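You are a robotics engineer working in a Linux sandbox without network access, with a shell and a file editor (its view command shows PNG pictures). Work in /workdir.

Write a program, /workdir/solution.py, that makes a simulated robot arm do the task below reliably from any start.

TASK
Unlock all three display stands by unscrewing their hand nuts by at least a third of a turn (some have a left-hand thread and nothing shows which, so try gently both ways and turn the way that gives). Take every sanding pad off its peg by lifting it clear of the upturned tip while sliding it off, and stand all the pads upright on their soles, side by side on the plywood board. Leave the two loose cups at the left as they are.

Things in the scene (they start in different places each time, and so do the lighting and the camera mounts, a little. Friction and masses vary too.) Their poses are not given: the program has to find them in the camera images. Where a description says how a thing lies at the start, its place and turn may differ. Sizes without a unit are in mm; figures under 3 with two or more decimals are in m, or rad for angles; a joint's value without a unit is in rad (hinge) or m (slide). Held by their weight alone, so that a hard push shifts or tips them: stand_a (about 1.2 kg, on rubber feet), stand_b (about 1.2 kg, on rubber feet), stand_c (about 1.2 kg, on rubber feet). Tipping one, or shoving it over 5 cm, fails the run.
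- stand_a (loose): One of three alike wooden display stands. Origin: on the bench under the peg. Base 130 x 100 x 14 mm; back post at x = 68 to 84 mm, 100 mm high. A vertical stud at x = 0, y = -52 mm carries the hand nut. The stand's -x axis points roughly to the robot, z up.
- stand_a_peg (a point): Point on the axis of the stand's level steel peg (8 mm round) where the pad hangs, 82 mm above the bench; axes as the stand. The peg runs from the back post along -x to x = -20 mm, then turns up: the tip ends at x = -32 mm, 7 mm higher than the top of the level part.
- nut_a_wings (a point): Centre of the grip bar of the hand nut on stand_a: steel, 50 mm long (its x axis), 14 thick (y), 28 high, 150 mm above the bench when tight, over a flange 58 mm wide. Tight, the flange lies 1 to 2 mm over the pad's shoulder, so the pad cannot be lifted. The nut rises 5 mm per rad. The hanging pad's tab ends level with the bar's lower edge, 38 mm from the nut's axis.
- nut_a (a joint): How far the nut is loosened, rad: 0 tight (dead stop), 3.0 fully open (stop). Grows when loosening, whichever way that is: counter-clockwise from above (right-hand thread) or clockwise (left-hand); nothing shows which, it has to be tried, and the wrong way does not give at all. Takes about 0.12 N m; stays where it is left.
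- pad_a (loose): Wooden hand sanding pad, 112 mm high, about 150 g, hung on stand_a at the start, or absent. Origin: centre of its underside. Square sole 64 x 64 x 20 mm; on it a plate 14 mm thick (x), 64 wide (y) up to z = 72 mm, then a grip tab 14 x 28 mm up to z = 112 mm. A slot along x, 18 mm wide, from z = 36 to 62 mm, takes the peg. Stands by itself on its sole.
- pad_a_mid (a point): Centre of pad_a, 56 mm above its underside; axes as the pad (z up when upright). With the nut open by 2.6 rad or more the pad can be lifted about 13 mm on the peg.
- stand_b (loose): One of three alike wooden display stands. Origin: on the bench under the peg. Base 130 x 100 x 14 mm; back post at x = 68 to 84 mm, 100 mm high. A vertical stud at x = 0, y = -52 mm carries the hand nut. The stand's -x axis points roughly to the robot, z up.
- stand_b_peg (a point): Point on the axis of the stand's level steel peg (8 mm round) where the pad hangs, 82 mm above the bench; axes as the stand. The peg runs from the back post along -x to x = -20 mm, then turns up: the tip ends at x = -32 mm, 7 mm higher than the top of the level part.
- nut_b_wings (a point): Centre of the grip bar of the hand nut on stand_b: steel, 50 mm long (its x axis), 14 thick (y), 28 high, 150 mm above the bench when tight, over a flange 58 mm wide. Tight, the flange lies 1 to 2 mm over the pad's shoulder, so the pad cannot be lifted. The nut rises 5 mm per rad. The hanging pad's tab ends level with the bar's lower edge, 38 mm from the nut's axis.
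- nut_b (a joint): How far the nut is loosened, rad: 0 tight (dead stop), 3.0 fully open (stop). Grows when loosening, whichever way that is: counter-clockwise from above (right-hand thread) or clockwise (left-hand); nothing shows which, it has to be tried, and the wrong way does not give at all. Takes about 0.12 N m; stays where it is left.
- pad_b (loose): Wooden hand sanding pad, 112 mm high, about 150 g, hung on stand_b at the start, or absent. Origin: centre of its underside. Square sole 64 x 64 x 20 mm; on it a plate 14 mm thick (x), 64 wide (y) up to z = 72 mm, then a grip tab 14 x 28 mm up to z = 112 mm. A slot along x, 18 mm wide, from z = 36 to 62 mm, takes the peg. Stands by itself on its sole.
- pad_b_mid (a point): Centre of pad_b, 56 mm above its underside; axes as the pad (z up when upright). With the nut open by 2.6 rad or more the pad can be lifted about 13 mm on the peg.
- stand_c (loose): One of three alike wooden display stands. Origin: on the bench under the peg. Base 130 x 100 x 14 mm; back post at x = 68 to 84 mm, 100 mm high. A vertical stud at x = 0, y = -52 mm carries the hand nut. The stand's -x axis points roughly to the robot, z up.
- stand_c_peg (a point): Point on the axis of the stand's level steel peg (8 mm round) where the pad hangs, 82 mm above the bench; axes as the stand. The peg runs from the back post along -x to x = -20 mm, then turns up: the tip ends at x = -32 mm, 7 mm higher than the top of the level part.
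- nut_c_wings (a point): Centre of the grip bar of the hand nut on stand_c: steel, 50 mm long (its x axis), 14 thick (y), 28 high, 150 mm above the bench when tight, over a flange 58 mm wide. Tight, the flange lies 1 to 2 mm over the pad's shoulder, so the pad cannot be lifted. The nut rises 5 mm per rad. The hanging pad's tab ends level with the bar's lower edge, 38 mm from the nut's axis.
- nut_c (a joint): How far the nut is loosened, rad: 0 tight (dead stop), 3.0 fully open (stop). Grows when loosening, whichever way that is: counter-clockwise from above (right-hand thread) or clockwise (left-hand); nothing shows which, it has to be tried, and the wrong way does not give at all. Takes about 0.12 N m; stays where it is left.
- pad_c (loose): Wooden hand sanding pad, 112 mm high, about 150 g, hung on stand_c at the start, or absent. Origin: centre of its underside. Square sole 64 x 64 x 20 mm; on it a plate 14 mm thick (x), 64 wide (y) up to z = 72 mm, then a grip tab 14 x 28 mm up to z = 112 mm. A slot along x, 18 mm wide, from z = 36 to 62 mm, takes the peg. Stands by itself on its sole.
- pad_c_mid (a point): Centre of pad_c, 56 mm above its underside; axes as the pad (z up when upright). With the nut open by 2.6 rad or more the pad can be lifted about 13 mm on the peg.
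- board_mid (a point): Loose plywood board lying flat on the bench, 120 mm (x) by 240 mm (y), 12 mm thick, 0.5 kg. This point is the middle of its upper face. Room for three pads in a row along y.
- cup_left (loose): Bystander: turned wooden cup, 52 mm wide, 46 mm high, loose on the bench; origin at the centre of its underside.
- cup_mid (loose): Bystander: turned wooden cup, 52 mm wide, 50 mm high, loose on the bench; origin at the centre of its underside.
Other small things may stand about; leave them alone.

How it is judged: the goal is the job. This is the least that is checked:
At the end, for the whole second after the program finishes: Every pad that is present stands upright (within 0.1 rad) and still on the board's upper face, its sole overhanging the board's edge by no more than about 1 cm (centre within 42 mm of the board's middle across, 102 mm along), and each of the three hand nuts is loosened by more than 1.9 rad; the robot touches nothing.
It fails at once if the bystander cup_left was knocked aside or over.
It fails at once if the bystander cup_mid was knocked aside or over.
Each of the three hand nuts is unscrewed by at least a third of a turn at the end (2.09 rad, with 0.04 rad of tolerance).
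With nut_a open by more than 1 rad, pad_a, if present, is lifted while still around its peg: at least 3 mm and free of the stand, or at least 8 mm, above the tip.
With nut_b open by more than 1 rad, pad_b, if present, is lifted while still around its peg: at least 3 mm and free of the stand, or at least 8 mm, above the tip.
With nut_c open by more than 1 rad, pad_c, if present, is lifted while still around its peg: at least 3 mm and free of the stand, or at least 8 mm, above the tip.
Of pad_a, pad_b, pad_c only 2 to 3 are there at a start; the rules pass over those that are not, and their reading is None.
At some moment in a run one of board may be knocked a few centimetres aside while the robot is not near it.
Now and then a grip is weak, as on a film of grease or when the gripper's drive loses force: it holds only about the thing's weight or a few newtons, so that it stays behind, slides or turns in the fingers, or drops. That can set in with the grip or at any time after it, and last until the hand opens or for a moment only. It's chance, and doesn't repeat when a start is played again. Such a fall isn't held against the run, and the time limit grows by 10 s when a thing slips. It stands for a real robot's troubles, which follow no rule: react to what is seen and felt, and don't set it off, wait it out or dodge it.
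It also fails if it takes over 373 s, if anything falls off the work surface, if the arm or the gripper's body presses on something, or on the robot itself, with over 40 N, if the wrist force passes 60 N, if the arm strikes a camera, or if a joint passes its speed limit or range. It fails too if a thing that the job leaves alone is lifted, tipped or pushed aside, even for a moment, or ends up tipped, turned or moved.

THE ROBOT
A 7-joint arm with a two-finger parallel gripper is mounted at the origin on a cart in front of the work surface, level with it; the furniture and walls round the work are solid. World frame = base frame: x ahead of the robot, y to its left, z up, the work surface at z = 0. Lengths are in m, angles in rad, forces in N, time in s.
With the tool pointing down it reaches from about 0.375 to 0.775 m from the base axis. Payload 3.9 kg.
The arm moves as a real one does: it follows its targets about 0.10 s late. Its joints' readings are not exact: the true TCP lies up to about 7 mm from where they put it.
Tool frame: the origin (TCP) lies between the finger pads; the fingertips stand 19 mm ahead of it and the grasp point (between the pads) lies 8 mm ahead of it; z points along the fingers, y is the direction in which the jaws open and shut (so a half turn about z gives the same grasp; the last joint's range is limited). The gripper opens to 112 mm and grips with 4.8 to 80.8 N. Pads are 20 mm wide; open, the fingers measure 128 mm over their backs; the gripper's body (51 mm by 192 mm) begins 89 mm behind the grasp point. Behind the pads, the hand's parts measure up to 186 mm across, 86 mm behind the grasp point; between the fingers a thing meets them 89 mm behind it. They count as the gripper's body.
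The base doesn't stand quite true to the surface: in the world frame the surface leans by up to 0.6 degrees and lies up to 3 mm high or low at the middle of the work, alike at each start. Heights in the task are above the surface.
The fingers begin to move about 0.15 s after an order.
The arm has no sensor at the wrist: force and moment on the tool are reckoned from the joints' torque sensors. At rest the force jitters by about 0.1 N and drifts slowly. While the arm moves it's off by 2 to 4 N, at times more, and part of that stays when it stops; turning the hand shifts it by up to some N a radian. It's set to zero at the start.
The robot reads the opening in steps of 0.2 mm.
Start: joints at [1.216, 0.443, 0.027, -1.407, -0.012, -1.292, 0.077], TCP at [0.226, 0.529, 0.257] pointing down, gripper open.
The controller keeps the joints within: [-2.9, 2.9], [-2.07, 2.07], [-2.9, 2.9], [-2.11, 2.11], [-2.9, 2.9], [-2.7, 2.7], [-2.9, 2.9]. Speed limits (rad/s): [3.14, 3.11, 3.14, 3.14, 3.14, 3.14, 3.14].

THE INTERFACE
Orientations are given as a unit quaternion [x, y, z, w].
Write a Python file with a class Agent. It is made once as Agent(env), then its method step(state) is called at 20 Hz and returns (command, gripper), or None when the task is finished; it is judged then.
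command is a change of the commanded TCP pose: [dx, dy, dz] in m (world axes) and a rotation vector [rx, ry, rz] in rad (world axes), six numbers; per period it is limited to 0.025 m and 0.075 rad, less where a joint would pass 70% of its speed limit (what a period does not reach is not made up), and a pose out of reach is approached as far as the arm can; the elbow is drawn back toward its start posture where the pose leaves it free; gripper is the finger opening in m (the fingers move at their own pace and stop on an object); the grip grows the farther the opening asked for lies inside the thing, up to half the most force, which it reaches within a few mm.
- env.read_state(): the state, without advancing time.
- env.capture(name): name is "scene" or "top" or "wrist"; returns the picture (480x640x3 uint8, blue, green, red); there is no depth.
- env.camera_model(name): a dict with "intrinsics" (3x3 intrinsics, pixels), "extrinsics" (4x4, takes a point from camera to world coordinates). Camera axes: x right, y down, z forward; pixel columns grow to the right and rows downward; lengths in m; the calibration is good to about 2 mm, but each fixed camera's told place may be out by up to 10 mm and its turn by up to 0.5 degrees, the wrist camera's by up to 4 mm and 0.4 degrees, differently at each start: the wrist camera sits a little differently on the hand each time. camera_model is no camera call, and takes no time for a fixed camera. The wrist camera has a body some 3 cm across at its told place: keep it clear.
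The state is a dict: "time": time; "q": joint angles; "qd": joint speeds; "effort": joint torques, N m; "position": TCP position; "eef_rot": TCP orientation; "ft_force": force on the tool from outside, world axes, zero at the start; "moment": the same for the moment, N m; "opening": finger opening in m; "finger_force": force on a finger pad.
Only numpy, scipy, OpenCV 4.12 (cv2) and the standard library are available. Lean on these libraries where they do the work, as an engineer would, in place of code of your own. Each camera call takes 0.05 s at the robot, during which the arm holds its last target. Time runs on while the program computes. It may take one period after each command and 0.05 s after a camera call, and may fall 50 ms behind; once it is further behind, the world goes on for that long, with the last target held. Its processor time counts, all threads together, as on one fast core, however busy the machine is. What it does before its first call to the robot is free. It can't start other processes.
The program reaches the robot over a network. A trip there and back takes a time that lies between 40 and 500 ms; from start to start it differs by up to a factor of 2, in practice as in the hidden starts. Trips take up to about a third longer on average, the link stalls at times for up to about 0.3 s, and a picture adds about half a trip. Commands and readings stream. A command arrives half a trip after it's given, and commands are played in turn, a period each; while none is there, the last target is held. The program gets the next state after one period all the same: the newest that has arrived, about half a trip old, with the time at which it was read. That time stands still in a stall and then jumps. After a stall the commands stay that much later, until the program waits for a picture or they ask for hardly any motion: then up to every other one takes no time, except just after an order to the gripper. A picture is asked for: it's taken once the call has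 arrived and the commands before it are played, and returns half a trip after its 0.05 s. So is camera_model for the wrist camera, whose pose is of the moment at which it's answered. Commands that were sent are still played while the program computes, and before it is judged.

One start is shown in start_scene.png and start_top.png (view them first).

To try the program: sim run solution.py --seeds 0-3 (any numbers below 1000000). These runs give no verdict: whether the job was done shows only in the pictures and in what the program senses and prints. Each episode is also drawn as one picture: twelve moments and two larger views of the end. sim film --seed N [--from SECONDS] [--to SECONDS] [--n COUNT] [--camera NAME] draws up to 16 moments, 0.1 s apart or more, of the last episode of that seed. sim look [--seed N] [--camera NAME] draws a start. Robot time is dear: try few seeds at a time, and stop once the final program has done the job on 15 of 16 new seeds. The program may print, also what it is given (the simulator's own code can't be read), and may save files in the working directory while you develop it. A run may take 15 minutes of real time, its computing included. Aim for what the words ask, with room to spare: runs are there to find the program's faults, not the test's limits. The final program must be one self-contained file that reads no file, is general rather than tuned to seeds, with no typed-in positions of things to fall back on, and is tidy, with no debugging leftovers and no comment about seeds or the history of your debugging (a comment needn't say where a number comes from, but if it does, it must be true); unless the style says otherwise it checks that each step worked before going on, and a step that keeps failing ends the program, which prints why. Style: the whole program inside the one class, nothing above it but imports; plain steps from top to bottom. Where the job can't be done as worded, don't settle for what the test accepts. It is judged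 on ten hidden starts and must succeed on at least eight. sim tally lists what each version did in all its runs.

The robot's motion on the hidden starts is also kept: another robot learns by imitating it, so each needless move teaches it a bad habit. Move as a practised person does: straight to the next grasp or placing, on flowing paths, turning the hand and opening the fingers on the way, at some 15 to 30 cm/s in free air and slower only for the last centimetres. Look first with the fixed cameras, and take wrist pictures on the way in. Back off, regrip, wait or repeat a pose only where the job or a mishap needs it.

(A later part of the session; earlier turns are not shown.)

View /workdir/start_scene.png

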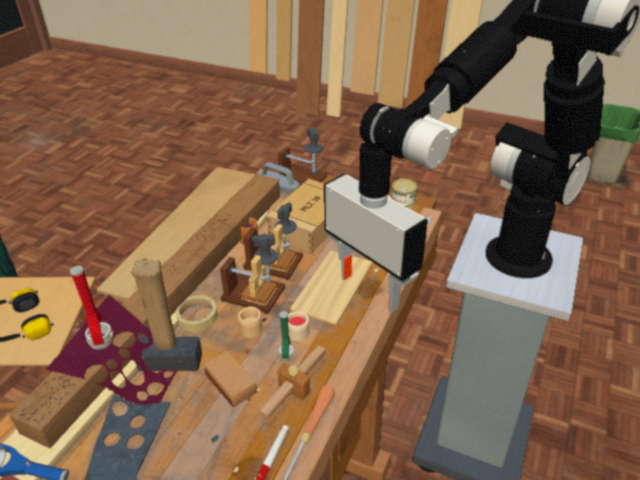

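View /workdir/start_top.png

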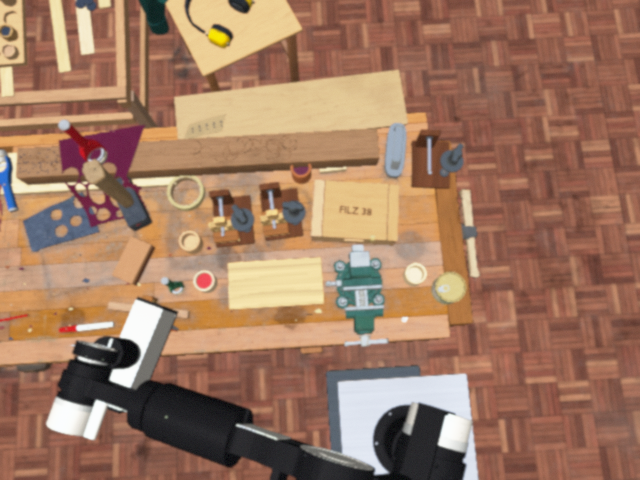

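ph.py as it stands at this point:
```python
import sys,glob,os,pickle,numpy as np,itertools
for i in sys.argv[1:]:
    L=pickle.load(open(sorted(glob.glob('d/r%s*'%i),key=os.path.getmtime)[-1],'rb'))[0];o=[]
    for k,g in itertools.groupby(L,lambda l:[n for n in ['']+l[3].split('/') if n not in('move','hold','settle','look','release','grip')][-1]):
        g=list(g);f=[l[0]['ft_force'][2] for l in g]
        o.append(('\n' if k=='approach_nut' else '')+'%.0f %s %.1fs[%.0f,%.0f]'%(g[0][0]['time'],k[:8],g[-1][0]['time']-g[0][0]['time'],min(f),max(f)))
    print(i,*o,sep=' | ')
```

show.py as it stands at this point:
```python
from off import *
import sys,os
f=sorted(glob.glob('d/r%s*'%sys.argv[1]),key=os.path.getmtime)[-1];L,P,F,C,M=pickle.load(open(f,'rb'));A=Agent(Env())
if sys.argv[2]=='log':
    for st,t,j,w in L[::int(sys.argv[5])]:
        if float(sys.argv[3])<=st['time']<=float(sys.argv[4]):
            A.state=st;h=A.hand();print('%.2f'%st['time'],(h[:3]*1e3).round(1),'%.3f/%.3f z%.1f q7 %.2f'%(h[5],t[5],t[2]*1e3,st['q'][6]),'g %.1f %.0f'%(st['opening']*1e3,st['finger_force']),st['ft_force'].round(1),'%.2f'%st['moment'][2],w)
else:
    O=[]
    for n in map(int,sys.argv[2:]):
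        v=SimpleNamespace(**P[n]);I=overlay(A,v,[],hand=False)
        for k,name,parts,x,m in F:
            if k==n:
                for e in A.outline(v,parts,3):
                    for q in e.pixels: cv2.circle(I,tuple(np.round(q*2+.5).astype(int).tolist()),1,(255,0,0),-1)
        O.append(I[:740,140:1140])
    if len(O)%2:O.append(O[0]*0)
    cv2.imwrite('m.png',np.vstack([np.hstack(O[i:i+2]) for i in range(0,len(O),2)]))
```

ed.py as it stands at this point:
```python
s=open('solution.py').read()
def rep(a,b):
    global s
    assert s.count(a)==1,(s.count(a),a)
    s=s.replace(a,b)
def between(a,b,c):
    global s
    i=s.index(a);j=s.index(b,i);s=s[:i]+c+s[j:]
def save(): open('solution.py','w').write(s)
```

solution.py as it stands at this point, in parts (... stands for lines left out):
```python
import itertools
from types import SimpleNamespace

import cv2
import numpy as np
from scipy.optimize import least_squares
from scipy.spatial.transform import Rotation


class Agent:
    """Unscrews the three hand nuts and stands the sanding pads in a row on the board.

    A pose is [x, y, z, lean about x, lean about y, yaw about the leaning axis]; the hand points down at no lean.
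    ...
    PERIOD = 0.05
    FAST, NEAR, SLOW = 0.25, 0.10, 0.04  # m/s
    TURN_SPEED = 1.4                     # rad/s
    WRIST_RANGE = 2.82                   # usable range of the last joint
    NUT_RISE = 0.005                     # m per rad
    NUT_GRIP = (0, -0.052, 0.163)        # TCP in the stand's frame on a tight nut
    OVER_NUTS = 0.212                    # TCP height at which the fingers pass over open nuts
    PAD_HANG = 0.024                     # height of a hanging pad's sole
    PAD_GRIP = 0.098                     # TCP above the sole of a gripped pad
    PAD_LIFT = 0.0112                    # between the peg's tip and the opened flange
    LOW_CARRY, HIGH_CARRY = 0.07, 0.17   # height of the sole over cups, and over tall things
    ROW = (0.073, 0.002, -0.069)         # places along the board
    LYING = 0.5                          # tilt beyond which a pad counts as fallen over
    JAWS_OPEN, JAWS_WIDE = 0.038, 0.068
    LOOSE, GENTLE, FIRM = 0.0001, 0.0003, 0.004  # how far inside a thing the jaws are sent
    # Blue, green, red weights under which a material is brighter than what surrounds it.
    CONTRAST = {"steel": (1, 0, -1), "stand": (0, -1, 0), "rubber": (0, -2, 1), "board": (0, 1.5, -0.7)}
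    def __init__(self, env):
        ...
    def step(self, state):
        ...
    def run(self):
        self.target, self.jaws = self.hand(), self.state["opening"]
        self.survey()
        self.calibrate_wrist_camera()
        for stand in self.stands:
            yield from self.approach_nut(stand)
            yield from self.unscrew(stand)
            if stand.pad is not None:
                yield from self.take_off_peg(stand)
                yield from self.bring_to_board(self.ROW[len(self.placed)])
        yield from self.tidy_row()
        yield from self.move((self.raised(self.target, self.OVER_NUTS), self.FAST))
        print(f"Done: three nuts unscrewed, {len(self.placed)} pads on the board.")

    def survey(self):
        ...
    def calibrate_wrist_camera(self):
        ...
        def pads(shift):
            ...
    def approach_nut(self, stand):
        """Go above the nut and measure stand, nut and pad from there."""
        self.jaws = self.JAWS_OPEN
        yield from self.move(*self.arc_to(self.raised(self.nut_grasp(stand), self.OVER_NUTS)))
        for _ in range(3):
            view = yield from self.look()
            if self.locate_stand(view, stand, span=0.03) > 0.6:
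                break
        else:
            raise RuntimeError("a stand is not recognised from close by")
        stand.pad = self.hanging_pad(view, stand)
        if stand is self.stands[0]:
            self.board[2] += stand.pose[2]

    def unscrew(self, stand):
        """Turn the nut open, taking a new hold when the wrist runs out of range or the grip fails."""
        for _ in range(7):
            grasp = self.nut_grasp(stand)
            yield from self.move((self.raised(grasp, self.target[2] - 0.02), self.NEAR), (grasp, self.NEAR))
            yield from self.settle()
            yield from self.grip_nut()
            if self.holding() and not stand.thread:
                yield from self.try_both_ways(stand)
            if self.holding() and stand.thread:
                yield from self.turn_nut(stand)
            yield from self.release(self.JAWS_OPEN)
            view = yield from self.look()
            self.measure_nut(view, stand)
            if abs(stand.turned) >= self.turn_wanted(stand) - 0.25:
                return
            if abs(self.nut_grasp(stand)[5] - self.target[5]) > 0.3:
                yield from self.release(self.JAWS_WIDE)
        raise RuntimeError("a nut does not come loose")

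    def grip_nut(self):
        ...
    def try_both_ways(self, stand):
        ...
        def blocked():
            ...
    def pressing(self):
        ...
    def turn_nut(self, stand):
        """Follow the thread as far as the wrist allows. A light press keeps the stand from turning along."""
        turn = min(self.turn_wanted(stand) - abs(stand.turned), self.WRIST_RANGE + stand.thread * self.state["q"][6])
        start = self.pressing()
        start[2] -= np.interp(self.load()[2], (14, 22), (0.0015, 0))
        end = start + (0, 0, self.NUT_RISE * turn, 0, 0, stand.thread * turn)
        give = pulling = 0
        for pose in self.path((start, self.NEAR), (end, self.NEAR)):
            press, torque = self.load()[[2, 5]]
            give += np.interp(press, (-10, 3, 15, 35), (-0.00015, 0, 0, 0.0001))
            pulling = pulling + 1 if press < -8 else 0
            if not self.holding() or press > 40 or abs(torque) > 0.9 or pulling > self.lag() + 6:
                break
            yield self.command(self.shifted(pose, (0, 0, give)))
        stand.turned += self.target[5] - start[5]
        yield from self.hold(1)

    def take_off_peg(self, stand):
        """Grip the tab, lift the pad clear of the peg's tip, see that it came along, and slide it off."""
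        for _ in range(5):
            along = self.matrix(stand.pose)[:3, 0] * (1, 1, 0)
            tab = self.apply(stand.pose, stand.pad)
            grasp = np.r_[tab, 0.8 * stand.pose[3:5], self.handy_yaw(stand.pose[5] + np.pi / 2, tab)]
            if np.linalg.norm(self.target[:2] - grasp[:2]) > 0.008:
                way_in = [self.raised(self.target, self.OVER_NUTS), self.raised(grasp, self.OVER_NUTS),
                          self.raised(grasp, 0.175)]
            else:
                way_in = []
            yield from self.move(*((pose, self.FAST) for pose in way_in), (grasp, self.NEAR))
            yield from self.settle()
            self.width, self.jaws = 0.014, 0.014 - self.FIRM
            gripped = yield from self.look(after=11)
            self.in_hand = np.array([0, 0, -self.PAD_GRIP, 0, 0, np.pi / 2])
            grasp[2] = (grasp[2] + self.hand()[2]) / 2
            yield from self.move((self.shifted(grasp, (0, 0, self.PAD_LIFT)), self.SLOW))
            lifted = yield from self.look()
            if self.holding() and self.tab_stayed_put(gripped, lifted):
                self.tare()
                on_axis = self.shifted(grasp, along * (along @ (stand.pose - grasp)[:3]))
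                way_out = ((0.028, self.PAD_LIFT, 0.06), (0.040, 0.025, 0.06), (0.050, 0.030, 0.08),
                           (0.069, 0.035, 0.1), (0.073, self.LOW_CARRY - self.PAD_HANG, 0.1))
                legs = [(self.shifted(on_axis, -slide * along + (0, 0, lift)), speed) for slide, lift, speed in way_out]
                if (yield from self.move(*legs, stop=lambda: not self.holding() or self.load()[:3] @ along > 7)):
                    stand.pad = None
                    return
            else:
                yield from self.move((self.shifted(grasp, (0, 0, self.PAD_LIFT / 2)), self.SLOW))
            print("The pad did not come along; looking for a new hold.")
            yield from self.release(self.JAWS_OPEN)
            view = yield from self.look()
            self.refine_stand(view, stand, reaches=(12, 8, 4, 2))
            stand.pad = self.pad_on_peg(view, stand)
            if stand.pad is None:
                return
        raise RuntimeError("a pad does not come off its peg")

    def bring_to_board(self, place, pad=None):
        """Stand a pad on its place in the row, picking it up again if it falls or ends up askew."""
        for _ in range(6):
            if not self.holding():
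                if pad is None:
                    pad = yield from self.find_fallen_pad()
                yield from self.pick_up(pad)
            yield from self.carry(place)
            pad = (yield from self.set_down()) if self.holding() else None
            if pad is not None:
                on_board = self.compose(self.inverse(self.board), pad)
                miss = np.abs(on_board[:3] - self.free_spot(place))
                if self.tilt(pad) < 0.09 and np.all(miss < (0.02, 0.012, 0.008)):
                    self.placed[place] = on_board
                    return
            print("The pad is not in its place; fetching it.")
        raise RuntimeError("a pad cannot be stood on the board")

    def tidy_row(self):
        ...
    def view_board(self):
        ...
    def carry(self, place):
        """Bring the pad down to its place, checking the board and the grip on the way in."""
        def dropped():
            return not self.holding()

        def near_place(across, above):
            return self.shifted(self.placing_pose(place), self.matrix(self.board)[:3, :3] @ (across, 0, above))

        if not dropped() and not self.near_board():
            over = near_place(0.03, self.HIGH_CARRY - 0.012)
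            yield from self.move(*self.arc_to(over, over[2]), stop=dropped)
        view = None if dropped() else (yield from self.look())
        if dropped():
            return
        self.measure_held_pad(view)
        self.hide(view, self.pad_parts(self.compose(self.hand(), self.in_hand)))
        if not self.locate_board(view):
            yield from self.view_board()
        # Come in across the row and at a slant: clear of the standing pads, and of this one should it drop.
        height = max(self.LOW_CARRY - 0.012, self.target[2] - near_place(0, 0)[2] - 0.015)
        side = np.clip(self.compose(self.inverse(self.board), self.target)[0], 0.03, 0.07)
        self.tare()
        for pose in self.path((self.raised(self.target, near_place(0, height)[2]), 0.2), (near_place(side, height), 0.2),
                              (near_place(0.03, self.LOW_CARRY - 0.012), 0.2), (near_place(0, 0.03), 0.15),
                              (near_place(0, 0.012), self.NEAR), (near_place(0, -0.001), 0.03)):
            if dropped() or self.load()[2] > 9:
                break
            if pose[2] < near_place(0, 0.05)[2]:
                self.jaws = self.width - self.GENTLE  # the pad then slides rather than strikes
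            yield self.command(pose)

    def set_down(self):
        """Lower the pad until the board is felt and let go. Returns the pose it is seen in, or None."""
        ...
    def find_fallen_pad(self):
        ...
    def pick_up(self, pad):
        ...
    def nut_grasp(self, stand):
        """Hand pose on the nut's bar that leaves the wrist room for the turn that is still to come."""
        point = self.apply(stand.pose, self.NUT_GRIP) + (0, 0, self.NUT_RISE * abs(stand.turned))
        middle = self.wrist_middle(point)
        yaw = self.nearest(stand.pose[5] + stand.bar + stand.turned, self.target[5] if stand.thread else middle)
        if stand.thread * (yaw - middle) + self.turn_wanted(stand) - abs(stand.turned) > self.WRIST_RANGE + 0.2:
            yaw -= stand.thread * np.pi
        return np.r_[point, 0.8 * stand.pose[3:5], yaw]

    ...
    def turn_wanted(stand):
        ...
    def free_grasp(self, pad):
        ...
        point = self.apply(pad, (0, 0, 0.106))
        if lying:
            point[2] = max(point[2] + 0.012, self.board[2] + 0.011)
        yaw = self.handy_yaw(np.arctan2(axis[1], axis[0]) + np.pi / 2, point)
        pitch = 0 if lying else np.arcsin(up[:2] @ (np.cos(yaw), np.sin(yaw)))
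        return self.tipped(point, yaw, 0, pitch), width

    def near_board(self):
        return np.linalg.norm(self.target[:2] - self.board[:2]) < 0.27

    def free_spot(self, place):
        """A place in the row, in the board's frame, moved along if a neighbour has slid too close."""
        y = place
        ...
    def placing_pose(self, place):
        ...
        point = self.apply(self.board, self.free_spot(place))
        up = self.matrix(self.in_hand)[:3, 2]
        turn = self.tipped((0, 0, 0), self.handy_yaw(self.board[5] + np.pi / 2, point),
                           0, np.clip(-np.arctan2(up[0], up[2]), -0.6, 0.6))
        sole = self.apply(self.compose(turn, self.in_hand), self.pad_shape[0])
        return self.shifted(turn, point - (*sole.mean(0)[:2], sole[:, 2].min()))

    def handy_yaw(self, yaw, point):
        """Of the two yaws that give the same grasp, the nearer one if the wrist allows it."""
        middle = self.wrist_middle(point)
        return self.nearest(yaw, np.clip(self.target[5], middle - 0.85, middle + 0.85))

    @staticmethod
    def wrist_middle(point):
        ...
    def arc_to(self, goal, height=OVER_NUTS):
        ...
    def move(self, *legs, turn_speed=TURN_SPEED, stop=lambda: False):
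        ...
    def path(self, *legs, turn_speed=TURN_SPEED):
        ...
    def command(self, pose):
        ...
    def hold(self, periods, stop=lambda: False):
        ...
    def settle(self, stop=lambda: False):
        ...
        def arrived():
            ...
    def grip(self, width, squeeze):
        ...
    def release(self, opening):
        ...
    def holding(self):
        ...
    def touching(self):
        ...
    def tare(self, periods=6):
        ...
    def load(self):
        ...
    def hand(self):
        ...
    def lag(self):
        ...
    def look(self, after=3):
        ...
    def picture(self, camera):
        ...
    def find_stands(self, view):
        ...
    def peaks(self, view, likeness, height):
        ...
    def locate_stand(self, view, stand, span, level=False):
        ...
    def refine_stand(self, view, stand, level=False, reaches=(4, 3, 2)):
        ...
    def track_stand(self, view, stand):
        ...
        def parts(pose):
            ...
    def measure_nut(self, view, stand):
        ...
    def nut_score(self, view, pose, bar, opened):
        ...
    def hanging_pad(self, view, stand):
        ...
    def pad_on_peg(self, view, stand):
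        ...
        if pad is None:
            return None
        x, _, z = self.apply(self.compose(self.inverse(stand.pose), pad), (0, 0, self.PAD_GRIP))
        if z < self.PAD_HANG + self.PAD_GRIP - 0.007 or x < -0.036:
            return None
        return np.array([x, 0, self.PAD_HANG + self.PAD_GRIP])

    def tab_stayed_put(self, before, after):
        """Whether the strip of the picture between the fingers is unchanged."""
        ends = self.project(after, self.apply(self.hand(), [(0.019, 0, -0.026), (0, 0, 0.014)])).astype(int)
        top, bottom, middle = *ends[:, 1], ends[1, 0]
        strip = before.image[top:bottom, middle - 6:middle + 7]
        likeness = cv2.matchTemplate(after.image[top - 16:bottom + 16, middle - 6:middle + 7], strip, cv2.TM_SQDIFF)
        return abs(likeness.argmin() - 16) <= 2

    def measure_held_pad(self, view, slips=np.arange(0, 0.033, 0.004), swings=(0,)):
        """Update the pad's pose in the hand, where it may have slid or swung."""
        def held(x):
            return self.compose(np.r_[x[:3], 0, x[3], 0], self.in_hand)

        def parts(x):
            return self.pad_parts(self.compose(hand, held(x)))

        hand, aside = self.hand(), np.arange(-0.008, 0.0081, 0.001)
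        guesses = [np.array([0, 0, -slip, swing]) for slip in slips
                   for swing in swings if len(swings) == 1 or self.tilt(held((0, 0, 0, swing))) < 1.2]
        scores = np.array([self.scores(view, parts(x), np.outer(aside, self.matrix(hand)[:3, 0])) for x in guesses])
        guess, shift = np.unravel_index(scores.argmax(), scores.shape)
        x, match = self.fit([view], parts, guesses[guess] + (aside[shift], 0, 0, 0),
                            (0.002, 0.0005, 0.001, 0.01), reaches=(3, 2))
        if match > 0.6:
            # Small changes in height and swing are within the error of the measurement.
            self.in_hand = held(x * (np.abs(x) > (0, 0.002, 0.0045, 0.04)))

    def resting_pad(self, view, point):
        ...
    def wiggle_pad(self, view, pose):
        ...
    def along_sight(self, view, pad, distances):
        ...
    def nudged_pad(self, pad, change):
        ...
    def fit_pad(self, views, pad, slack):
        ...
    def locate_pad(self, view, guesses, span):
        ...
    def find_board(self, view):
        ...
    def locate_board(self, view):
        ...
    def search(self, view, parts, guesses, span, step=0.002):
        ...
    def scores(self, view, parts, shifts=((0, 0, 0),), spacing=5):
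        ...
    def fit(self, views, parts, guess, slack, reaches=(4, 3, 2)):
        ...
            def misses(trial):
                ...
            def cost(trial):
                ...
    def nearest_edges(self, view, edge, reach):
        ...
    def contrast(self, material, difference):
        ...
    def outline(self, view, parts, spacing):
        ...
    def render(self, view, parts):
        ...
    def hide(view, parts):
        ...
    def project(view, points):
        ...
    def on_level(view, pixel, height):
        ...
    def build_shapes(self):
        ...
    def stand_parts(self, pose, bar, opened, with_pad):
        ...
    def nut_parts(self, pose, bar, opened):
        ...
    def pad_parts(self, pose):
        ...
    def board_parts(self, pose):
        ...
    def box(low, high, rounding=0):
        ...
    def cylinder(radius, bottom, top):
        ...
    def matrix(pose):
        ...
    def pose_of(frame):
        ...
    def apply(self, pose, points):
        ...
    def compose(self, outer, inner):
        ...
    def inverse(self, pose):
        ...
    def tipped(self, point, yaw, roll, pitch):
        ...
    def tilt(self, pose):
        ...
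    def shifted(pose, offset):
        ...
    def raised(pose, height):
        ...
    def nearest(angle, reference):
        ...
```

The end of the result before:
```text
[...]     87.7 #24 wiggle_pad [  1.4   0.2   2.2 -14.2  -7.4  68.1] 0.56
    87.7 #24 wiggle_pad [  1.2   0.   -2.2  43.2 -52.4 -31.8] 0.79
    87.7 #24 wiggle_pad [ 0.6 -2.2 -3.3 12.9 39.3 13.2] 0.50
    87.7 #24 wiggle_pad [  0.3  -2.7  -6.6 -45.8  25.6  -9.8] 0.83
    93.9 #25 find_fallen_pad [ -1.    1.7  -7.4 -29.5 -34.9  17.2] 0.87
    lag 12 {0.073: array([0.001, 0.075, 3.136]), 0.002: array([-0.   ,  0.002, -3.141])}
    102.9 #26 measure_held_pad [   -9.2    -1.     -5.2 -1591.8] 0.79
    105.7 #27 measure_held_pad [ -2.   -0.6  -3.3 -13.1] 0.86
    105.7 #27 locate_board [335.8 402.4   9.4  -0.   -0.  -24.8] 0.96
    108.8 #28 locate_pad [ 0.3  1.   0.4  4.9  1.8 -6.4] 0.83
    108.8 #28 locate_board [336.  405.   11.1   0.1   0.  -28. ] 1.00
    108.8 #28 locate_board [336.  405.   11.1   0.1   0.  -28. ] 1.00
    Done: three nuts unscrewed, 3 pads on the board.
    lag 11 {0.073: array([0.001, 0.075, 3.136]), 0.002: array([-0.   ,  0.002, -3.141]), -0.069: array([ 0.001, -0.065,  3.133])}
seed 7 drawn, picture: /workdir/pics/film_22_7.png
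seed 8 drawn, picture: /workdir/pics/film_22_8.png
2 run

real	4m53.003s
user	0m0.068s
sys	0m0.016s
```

```bash
cd /workdir; python3 ph.py 20617 18389; python3 show.py 20617 log 39.5 43 4; python3 show.py 20617 10 11 23 24; cp m.png m2.png; python3 show.py 18389 8 15 25 28; python3 -c "
import cv2,numpy as np;cv2.imwrite('m.png',cv2.resize(np.vstack([cv2.imread('m2.png'),cv2.imread('m.png')]),None,fx=.75,fy=.75))"
```

View /workdir/m.png

```text
20617 | 
0 approach 3.2s[-1,1] | 3 unscrew 1.7s[0,2] | 5 grip_nut 0.9s[-0,2] | 6 try_both 1.9s[4,24] | 8 turn_nut 2.4s[19,23] | 10 unscrew 5.3s[-2,24] | 16 grip_nut 1.1s[-1,1] | 17 turn_nut 0.6s[2,12] | 18 unscrew 0.7s[-0,13] | 
18 approach 2.0s[-3,1] | 20 unscrew 1.7s[-0,2] | 22 grip_nut 1.6s[-2,2] | 24 try_both 2.0s[-9,7] | 26 turn_nut 2.3s[-7,20] | 28 unscrew 5.0s[-2,20] | 33 grip_nut 1.0s[-2,2] | 34 turn_nut 1.0s[3,16] | 35 unscrew 0.7s[-0,16] | 36 take_off 11.7s[-3,3] | 48 carry 2.9s[-3,1] | 51 set_down 0.9s[-0,15] | 
52 approach 3.9s[-2,1] | 56 unscrew 1.7s[-1,2] | 58 grip_nut 0.9s[0,2] | 59 try_both 0.8s[3,15] | 59 turn_nut 2.8s[14,22] | 62 unscrew 0.8s[0,35] | 63 take_off 6.6s[-4,3] | 70 carry 1.4s[-4,-0] | 71 find_fal 5.6s[-1,2] | 77 pick_up 8.7s[-46,2] | 86 carry 4.7s[-3,2] | 90 set_down 0.8s[-1,22] | 91  1.2s[-3,1]
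18389 | 
0 approach 3.6s[-1,1] | 4 unscrew 1.8s[-1,2] | 6 grip_nut 0.8s[-1,2] | 7 try_both 1.9s[0,9] | 9 turn_nut 1.9s[-7,14] | 11 unscrew 5.6s[-2,2] | 16 grip_nut 1.0s[-1,2] | 17 turn_nut 1.2s[3,16] | 19 unscrew 0.8s[1,17] | 20 take_off 7.4s[-4,2] | 27 carry 2.1s[-3,-0] | 29 set_down 3.3s[-2,17] | 
33 approach 2.4s[-4,1] | 35 unscrew 1.7s[-1,2] | 37 grip_nut 1.4s[-3,3] | 38 try_both 1.7s[-10,10] | 40 turn_nut 2.8s[-6,22] | 43 unscrew 0.9s[-0,33] | 44 take_off 6.7s[-3,3] | 50 carry 4.4s[-3,-0] | 55 set_down 1.1s[-1,18] | 
56 approach 3.8s[-3,1] | 60 unscrew 1.8s[-1,2] | 62 grip_nut 1.8s[-6,1] | 64 try_both 3.5s[-6,25] | 67 turn_nut 1.8s[12,18] | 69 unscrew 5.4s[-2,15] | 75 grip_nut 1.0s[-1,2] | 76 turn_nut 1.4s[3,14] | 77 unscrew 0.7s[-2,13] | 78 take_off 6.5s[-4,2] | 84 carry 1.5s[-5,-1] | 86 find_fal 7.3s[-2,2] | 93 pick_up 9.0s[-10,5] | 102 carry 5.0s[-3,9] | 107 set_down 0.7s[0,22] | 108  1.4s[-4,1]
39.62 [562.2 298.7 118.8] -1.590/-1.590 z119.9 q7 2.07 g 38.0 0 [-3.4 -1.9  1.9] -0.25 take_off_peg/look/hold
39.80 [561.8 298.4 117. ] -1.590/-1.590 z119.9 q7 2.07 g 38.0 0 [-2.2 -1.9  1.5] -0.19 take_off_peg/look/hold
40.50 [562.4 298.9 120.6] -1.590/-1.590 z120.3 q7 2.09 g 14.0 7 [-2.3 -1.8 -0.9] -0.16 take_off_peg/move
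40.70 [562.4 298.9 120.6] -1.590/-1.590 z125.9 q7 2.09 g 14.0 7 [-1.9 -1.8 -1.1] -0.18 take_off_peg/move
40.91 [562.5 298.8 120.8] -1.590/-1.590 z131.1 q7 2.09 g 14.0 7 [-2.3 -2.4 -1.4] -0.20 take_off_peg/move
41.08 [563.3 299.3 124. ] -1.590/-1.590 z131.4 q7 2.10 g 14.0 7 [-2.6 -2.8 -1.6] -0.26 take_off_peg/look/hold
41.78 [562.4 298.8 131.9] -1.590/-1.590 z130.3 q7 2.11 g 14.0 7 [-3.8 -1.4 -1.2] -0.25 take_off_peg/move
41.98 [562.4 298.8 131.9] -1.590/-1.590 z126.2 q7 2.11 g 14.0 7 [-3.5 -1.5 -1.3] -0.23 take_off_peg/move
42.18 [562.5 298.9 131.8] -1.590/-1.590 z125.8 q7 2.11 g 14.0 7 [-3.4 -2.2 -0.1] -0.26 take_off_peg/release/hold
42.38 [563.7 299.8 131. ] -1.590/-1.590 z125.8 q7 2.11 g 14.0 7 [-3.9 -3.   0.1] -0.32 take_off_peg/release/hold
42.58 [563.4 299.2 128.4] -1.590/-1.590 z125.8 q7 2.12 g 14.0 7 [-2.1 -2.2  1.1] -0.24 take_off_peg/release/hold
42.78 [562.5 299.  126.9] -1.590/-1.590 z125.8 q7 2.12 g 30.5 0 [-2.4 -1.9  0.5] -0.21 take_off_peg/look/hold
```

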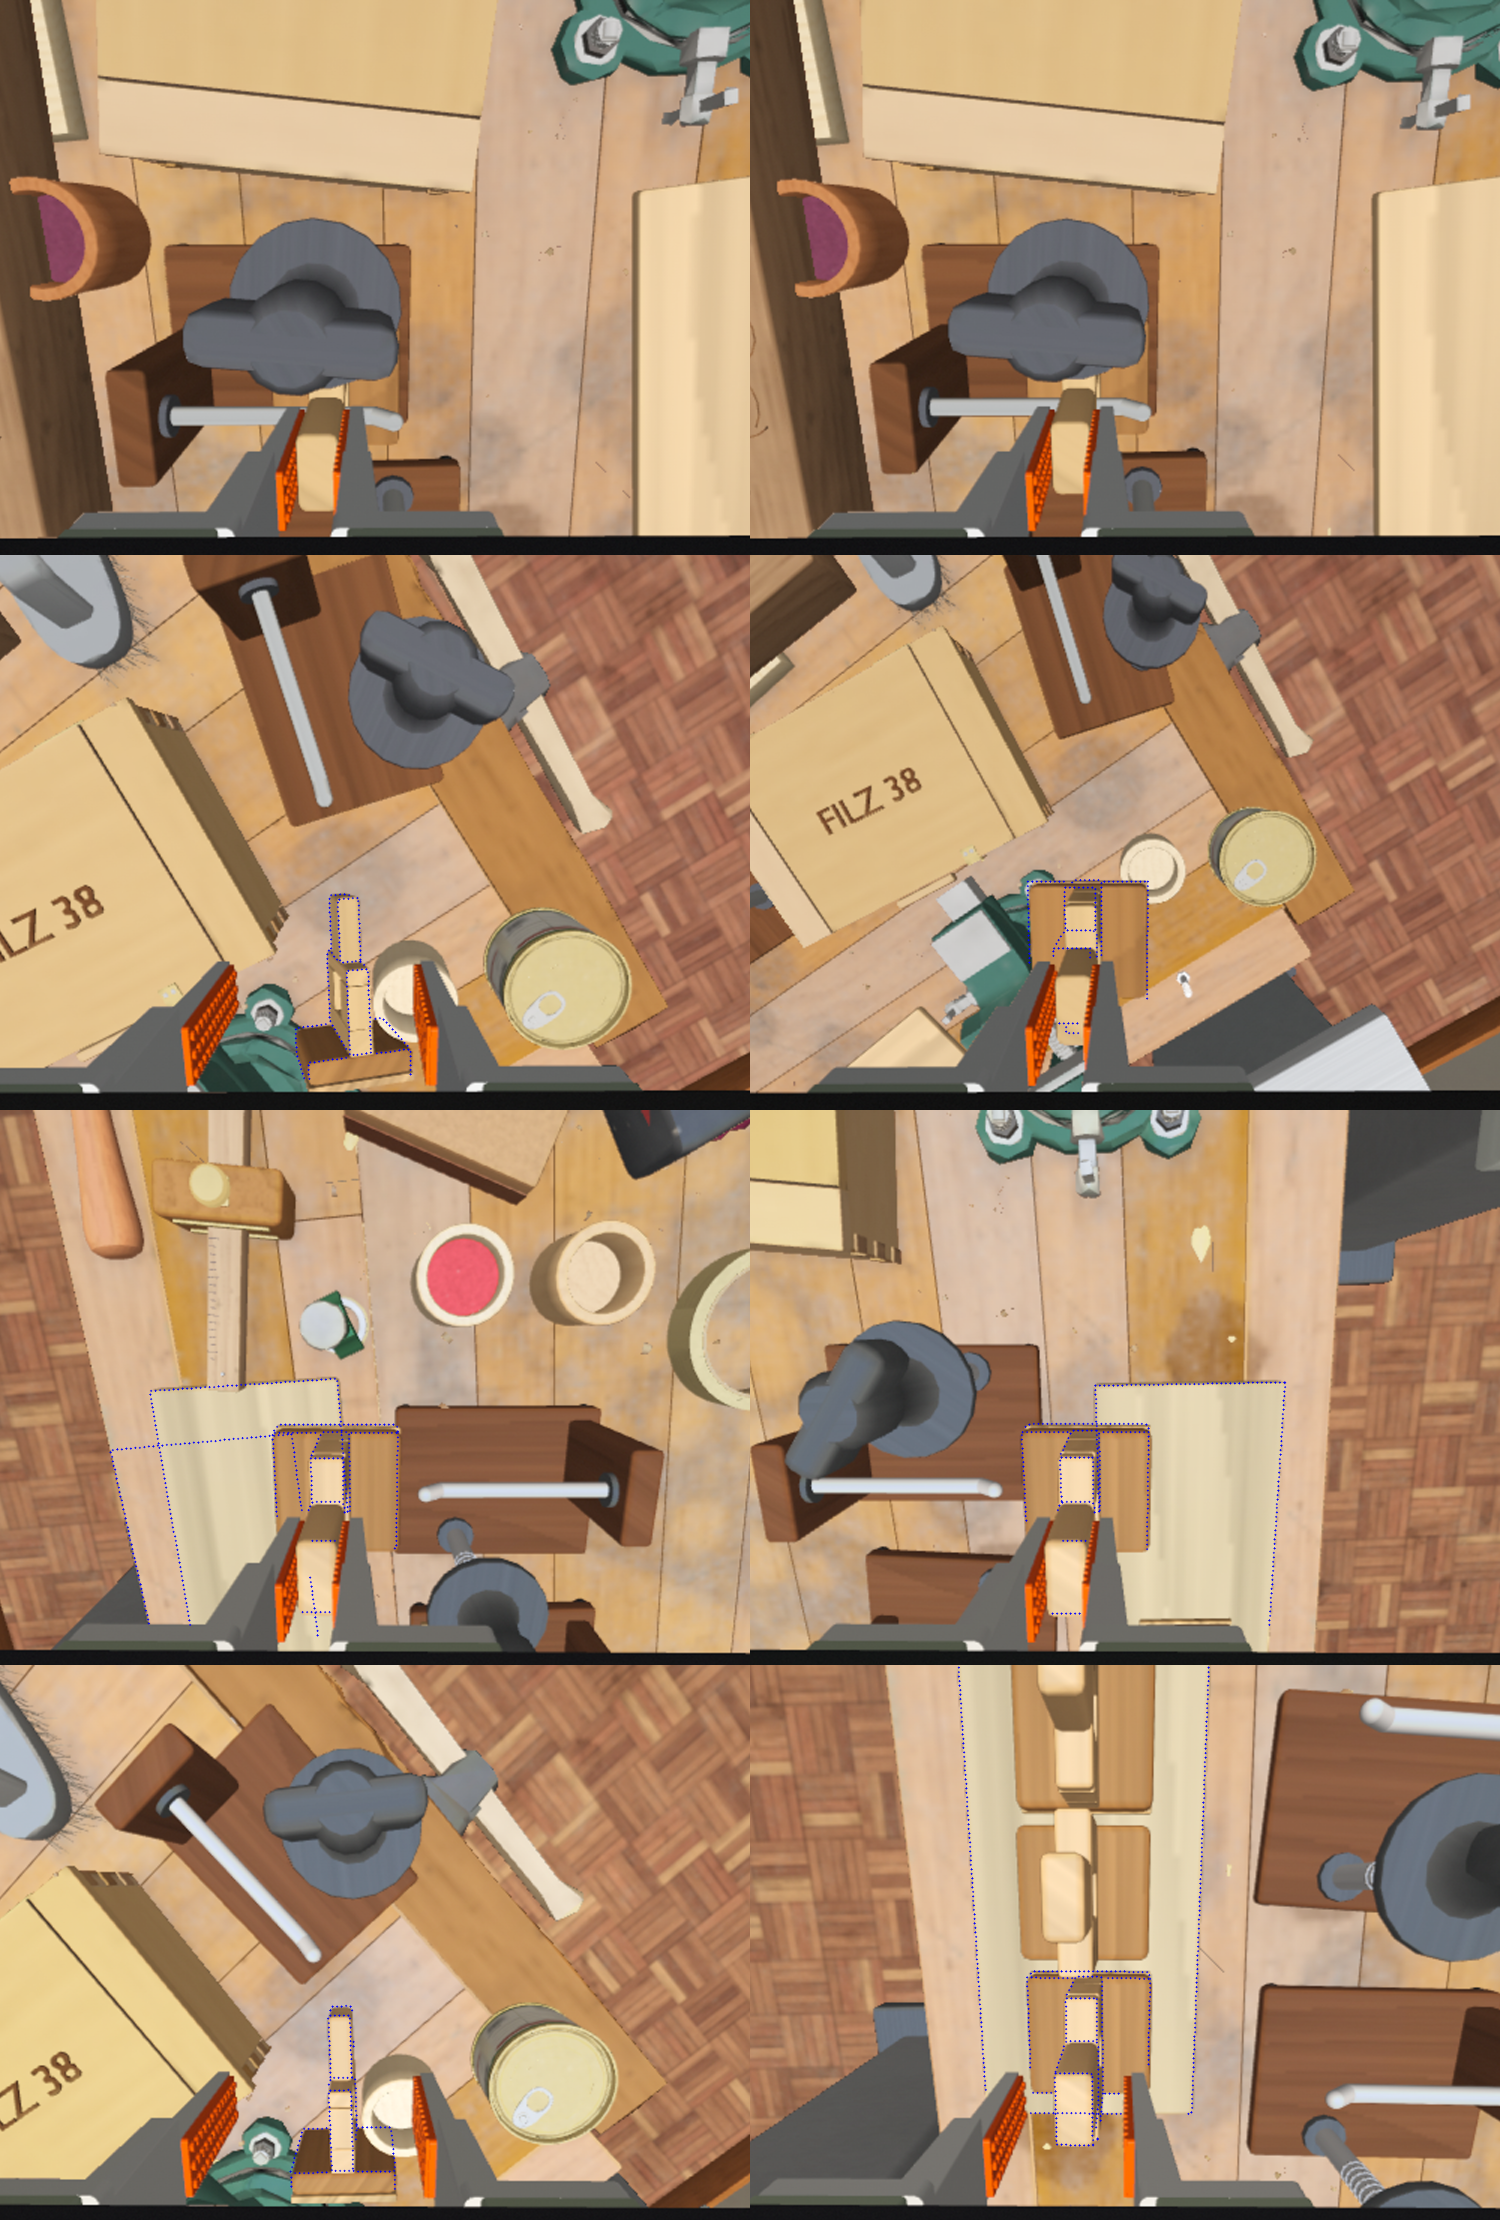

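```bash
cd /workdir; python3 show.py 20617 log 80.5 85 4; python3 - <<'E'
from ed import *
rep("0.07, 0.17 ","0.07, 0.188")
rep("                yield from self.take_off_peg(stand)\n                yield from self.bring_to_board(self.ROW[len(self.placed)])","                place = self.ROW[len(self.placed)]\n                yield from self.take_off_peg(stand, place)\n                yield from self.bring_to_board(place)")
between("    def take_off_peg","    def bring_to_board",'''    def take_off_peg(self, stand, place):
        """Lift the pad and slide it off, taking a new hold if it stays behind."""
        yaw = self.handy_yaw(self.board[5] + np.pi / 2, self.apply(self.board, (0, place, 0)), spare=0.2)
        for _ in range(5):
            yaw = self.nearest(stand.pose[5] + np.pi / 2, yaw)
            grasp = np.r_[self.apply(stand.pose, stand.pad), 0.8 * stand.pose[3:5], yaw]
            if (yield from self.lift_on_peg(grasp)) and (yield from self.slide_off(stand)):
                stand.pad = None
                return
            print("The pad did not come along; taking a new hold.")
            yield from self.release(self.JAWS_OPEN)
            view = yield from self.look()
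            self.track_stand(view, stand)
            stand.pad = self.pad_on_peg(view, stand)
            if stand.pad is None:
                return
        raise RuntimeError("a pad does not come off its peg")

    def lift_on_peg(self, grasp):
        """Grip the tab and lift the pad higher than the peg's tip. Returns whether it is up and firmly held."""
        way_in = [self.raised(self.target, self.OVER_NUTS), self.raised(grasp, self.OVER_NUTS), self.raised(grasp, 0.175)]
        if np.linalg.norm(self.target[:2] - grasp[:2]) < 0.011:
            way_in = []
        yield from self.move(*((pose, self.FAST) for pose in way_in), (grasp, self.NEAR))
        yield from self.settle()
        self.width, self.jaws = 0.014, 0.014 - self.FIRM
        self.grip_view = yield from self.look(after=11)
        self.in_hand = np.array([0, 0, -self.PAD_GRIP, 0, 0, np.pi / 2])
        sag = (self.hand()[2] - grasp[2]) / 2
        yield from self.move((self.shifted(grasp, (0, 0, self.PAD_LIFT + sag)), self.SLOW))
        view = yield from self.look()
        if self.holding() and self.state["finger_force"] > 20 and self.tab_stayed_put(view):
            return True
        yield from self.move((self.shifted(grasp, (0, 0, 0.003)), self.SLOW))
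        return False

    def slide_off(self, stand):
        """Draw the lifted pad out from under the flange, then follow the upturn and rise above the cups."""
        def snagged_or_lost():
            return self.load()[:3] @ along > 7 or not self.holding()

        along = self.matrix(stand.pose)[:3, 0] * (1, 1, 0)
        start = self.shifted(self.target, along * (along @ (stand.pose - self.target)[:3]) - (0, 0, self.PAD_LIFT))
        way_out = ((0.028, self.PAD_LIFT, 0.06), (0.040, 0.025, 0.06), (0.050, 0.030, 0.08),
                   (0.069, 0.035, 0.1), (0.073, self.LOW_CARRY - self.PAD_HANG, 0.1))
        self.tare()
        return (yield from self.move(*((self.shifted(start, -slide * along + (0, 0, lift)), speed)
                                       for slide, lift, speed in way_out), stop=snagged_or_lost))

''')
rep("def handy_yaw(self, yaw, point):","def handy_yaw(self, yaw, point, spare=0.04):")
rep("""        middle = self.wrist_middle(point)
        return self.nearest(yaw, np.clip(self.target[5], middle - 0.85, middle + 0.85))""","""        middle, room = self.wrist_middle(point), self.WRIST_RANGE - spare - np.pi / 2
        return self.nearest(yaw, np.clip(self.target[5], middle - room, middle + room))""")
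between("    def tab_stayed_put","    def measure_held_pad",'''    def tab_stayed_put(self, view):
        """Whether the strip of the picture between the fingers is as it was when the pad was gripped."""
        ends = self.project(view, self.apply(self.hand(), [(0.019, 0, -0.026), (0, 0, 0.014)])).astype(int)
        (top, bottom), columns = ends[:, 1], slice(ends[1, 0] - 6, ends[1, 0] + 7)
        misfit = cv2.matchTemplate(view.image[top - 16:bottom + 16, columns],
                                   self.grip_view.image[top:bottom, columns], cv2.TM_SQDIFF)
        return abs(misfit.argmin() - 16) <= 2

''')
rep("view, slips=np.arange(0, 0.033, 0.004), swings","view, slips, swings")
rep("        self.measure_held_pad(view)\n","        self.measure_held_pad(view, (0,) if self.tab_stayed_put(view) else np.arange(0, 0.033, 0.004))\n")
rep("""        view = yield from self.look()
        if self.holding():
            self.measure_held_pad(view, (-0.005, 0, 0.005), np.arange(-2, 2, 0.06) if lying else (-0.06, 0, 0.06))""","""        self.grip_view = yield from self.look()
        swings = np.arange(-2, 2, 0.06) if lying else (-0.06, 0, 0.06)
        self.measure_held_pad(self.grip_view, (-0.005, 0, 0.005, 0.01), swings)""")
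between("        # Come in across the row and","            if dropped() or self.load()",'''        # Come in across the row and at a slant: clear of the standing pads, and of this one should it drop.
        height = max(self.LOW_CARRY - 0.012, self.target[2] - near_place(0, 0)[2] - 0.005)
        start, entry = self.raised(self.target, near_place(0, height)[2]), near_place(0.03, height)
        across = self.matrix(self.board)[:3, 0]
        beside = self.shifted(entry, across * np.clip(across @ (start - entry)[:3], 0, 0.02))
        if self.placed and self.clear_of_stands([beside], 0.068):
            entry = beside
        way_in = [start, entry, near_place(0.03, self.LOW_CARRY - 0.012)]
        if not self.clear_of_stands(np.linspace(start, entry, 6)[2:], 0.085):
            way_in.insert(1, self.shifted(start, across * (across @ (entry - start)[:3])))
        ease_at = near_place(0, 0.05)[2]
        self.tare()
        for pose in self.path(*((pose, 0.2) for pose in way_in), (near_place(0, 0.03), 0.15),
                              (near_place(0, 0.012), self.NEAR), (near_place(0, -0.001), 0.03)):
''')
rep("pose[2] < near_place(0, 0.05)[2]:","pose[2] < ease_at:")
rep("    def near_board",'''    def clear_of_stands(self, poses, distance):
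        posts = np.concatenate([self.apply(stand.pose, [(0, 0, 0), (0, -0.052, 0)]) for stand in self.stands])
        return cdist(np.array(poses)[:, :2], posts[:, :2]).min() > distance

    def near_board''')
rep("from scipy.spatial.transform","from scipy.spatial.distance import cdist\nfrom scipy.spatial.transform")
rep("""        start[2] -= np.interp(self.load()[2], (14, 22), (0.0015, 0))
        end = start + (0, 0, self.NUT_RISE * turn, 0, 0, stand.thread * turn)
""","""        end = start + (0, 0, self.NUT_RISE * turn, 0, 0, stand.thread * turn)
        start[2] -= np.interp(self.load()[2], (14, 22), (0.0015, 0))
""")
save()
E
```

```text
80.68 [471.4 -39.3  39.6] -0.584/-0.584 z33.4 q7 0.55 g 46.0 0 [-0.6 -2.   0.7] -0.12 bring_to_board/pick_up/settle/hold
80.84 [471.2 -39.4  34.8] -0.584/-0.584 z33.4 q7 0.55 g 46.0 0 [-1.5 -2.1  1.2] -0.11 bring_to_board/pick_up/grip/hold
81.07 [471.1 -39.4  33.9] -0.584/-0.584 z33.4 q7 0.55 g 46.0 0 [-1.3 -2.5  1. ] -0.14 bring_to_board/pick_up/grip/hold
81.28 [471.  -39.3  34. ] -0.584/-0.584 z33.4 q7 0.55 g 46.0 0 [-0.3 -2.3  0.7] -0.14 bring_to_board/pick_up/grip/hold
81.47 [470.6 -39.2  33.7] -0.584/-0.584 z33.4 q7 0.55 g 34.4 0 [-0.  -1.9  0.7] -0.12 bring_to_board/pick_up/grip/hold
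81.67 [470.2 -39.3  33.4] -0.584/-0.584 z33.9 q7 0.55 g 15.0 4 [ 0.5 -1.4  0.2] -0.11 bring_to_board/pick_up/move
81.88 [470.4 -39.3  33.5] -0.584/-0.584 z41.6 q7 0.54 g 14.3 16 [-0.8 -2.5  1.6] -0.15 bring_to_board/pick_up/move
82.03 [471.1 -39.4  33.8] -0.584/-0.584 z52.6 q7 0.54 g 14.3 16 [-1.1 -2.2  1.3] -0.07 bring_to_board/pick_up/move
82.24 [469.6 -38.6  34.9] -0.584/-0.584 z63.6 q7 0.54 g 14.3 13 [-0.1 -2.2 -1.9] -0.14 bring_to_board/pick_up/move
82.46 [467.9 -35.8  48.9] -0.583/-0.584 z74.5 q7 0.55 g 14.0 4 [-0.9 -3.3 -1.9] -0.17 bring_to_board/pick_up/move
82.67 [462.7 -33.3  61.4] -0.584/-0.584 z84.2 q7 0.55 g 14.0 4 [-0.7 -4.9 -2.4] -0.26 bring_to_board/pick_up/move
82.87 [457.7 -30.7  71.9] -0.584/-0.584 z93.3 q7 0.56 g 14.0 4 [ 0.7 -2.8 -1.4] -0.16 bring_to_board/pick_up/move
83.06 [452.4 -27.6  81.4] -0.584/-0.584 z102.3 q7 0.57 g 14.0 4 [-0.1 -3.5 -0.6] -0.20 bring_to_board/pick_up/move
83.26 [445.9 -23.6  90.7] -0.585/-0.584 z111.3 q7 0.57 g 14.0 4 [-1.2 -4.2 -0.7] -0.22 bring_to_board/pick_up/move
83.47 [438.4 -19.   99.9] -0.585/-0.584 z120.7 q7 0.59 g 14.0 4 [-0.1 -2.8 -1.6] -0.14 bring_to_board/pick_up/move
83.67 [431.3 -14.4 109.2] -0.586/-0.584 z136.6 q7 0.60 g 14.0 4 [-0.  -2.5 -1.6] -0.16 bring_to_board/pick_up/move
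83.81 [426.9 -11.7 115.2] -0.586/-0.584 z156.5 q7 0.60 g 14.0 4 [-0.2 -2.  -1.5] -0.15 bring_to_board/pick_up/move
84.08 [417.6  -8.5 130.4] -0.584/-0.584 z176.5 q7 0.62 g 14.0 4 [-1.4 -2.5 -1.2] -0.18 bring_to_board/pick_up/move
84.24 [414.9  -7.3 145.6] -0.585/-0.584 z196.5 q7 0.62 g 14.3 20 [ -8.3   5.8 -16.9] -0.40 bring_to_board/pick_up/move
84.46 [407.7  -4.6 162.4] -0.586/-0.584 z216.5 q7 0.63 g 14.8 40 [-14.9  18.  -45.9] -0.86 bring_to_board/pick_up/move
84.67 [420.   -8.3 190.5] -0.584/-0.584 z236.5 q7 0.63 g 14.0 3 [-0.1 -3.6 -1.7] -0.21 bring_to_board/pick_up/move
84.88 [420.3  -8.8 212.3] -0.585/-0.584 z256.5 q7 0.63 g 14.0 3 [-1.  -2.9 -1.9] -0.17 bring_to_board/pick_up/move
```

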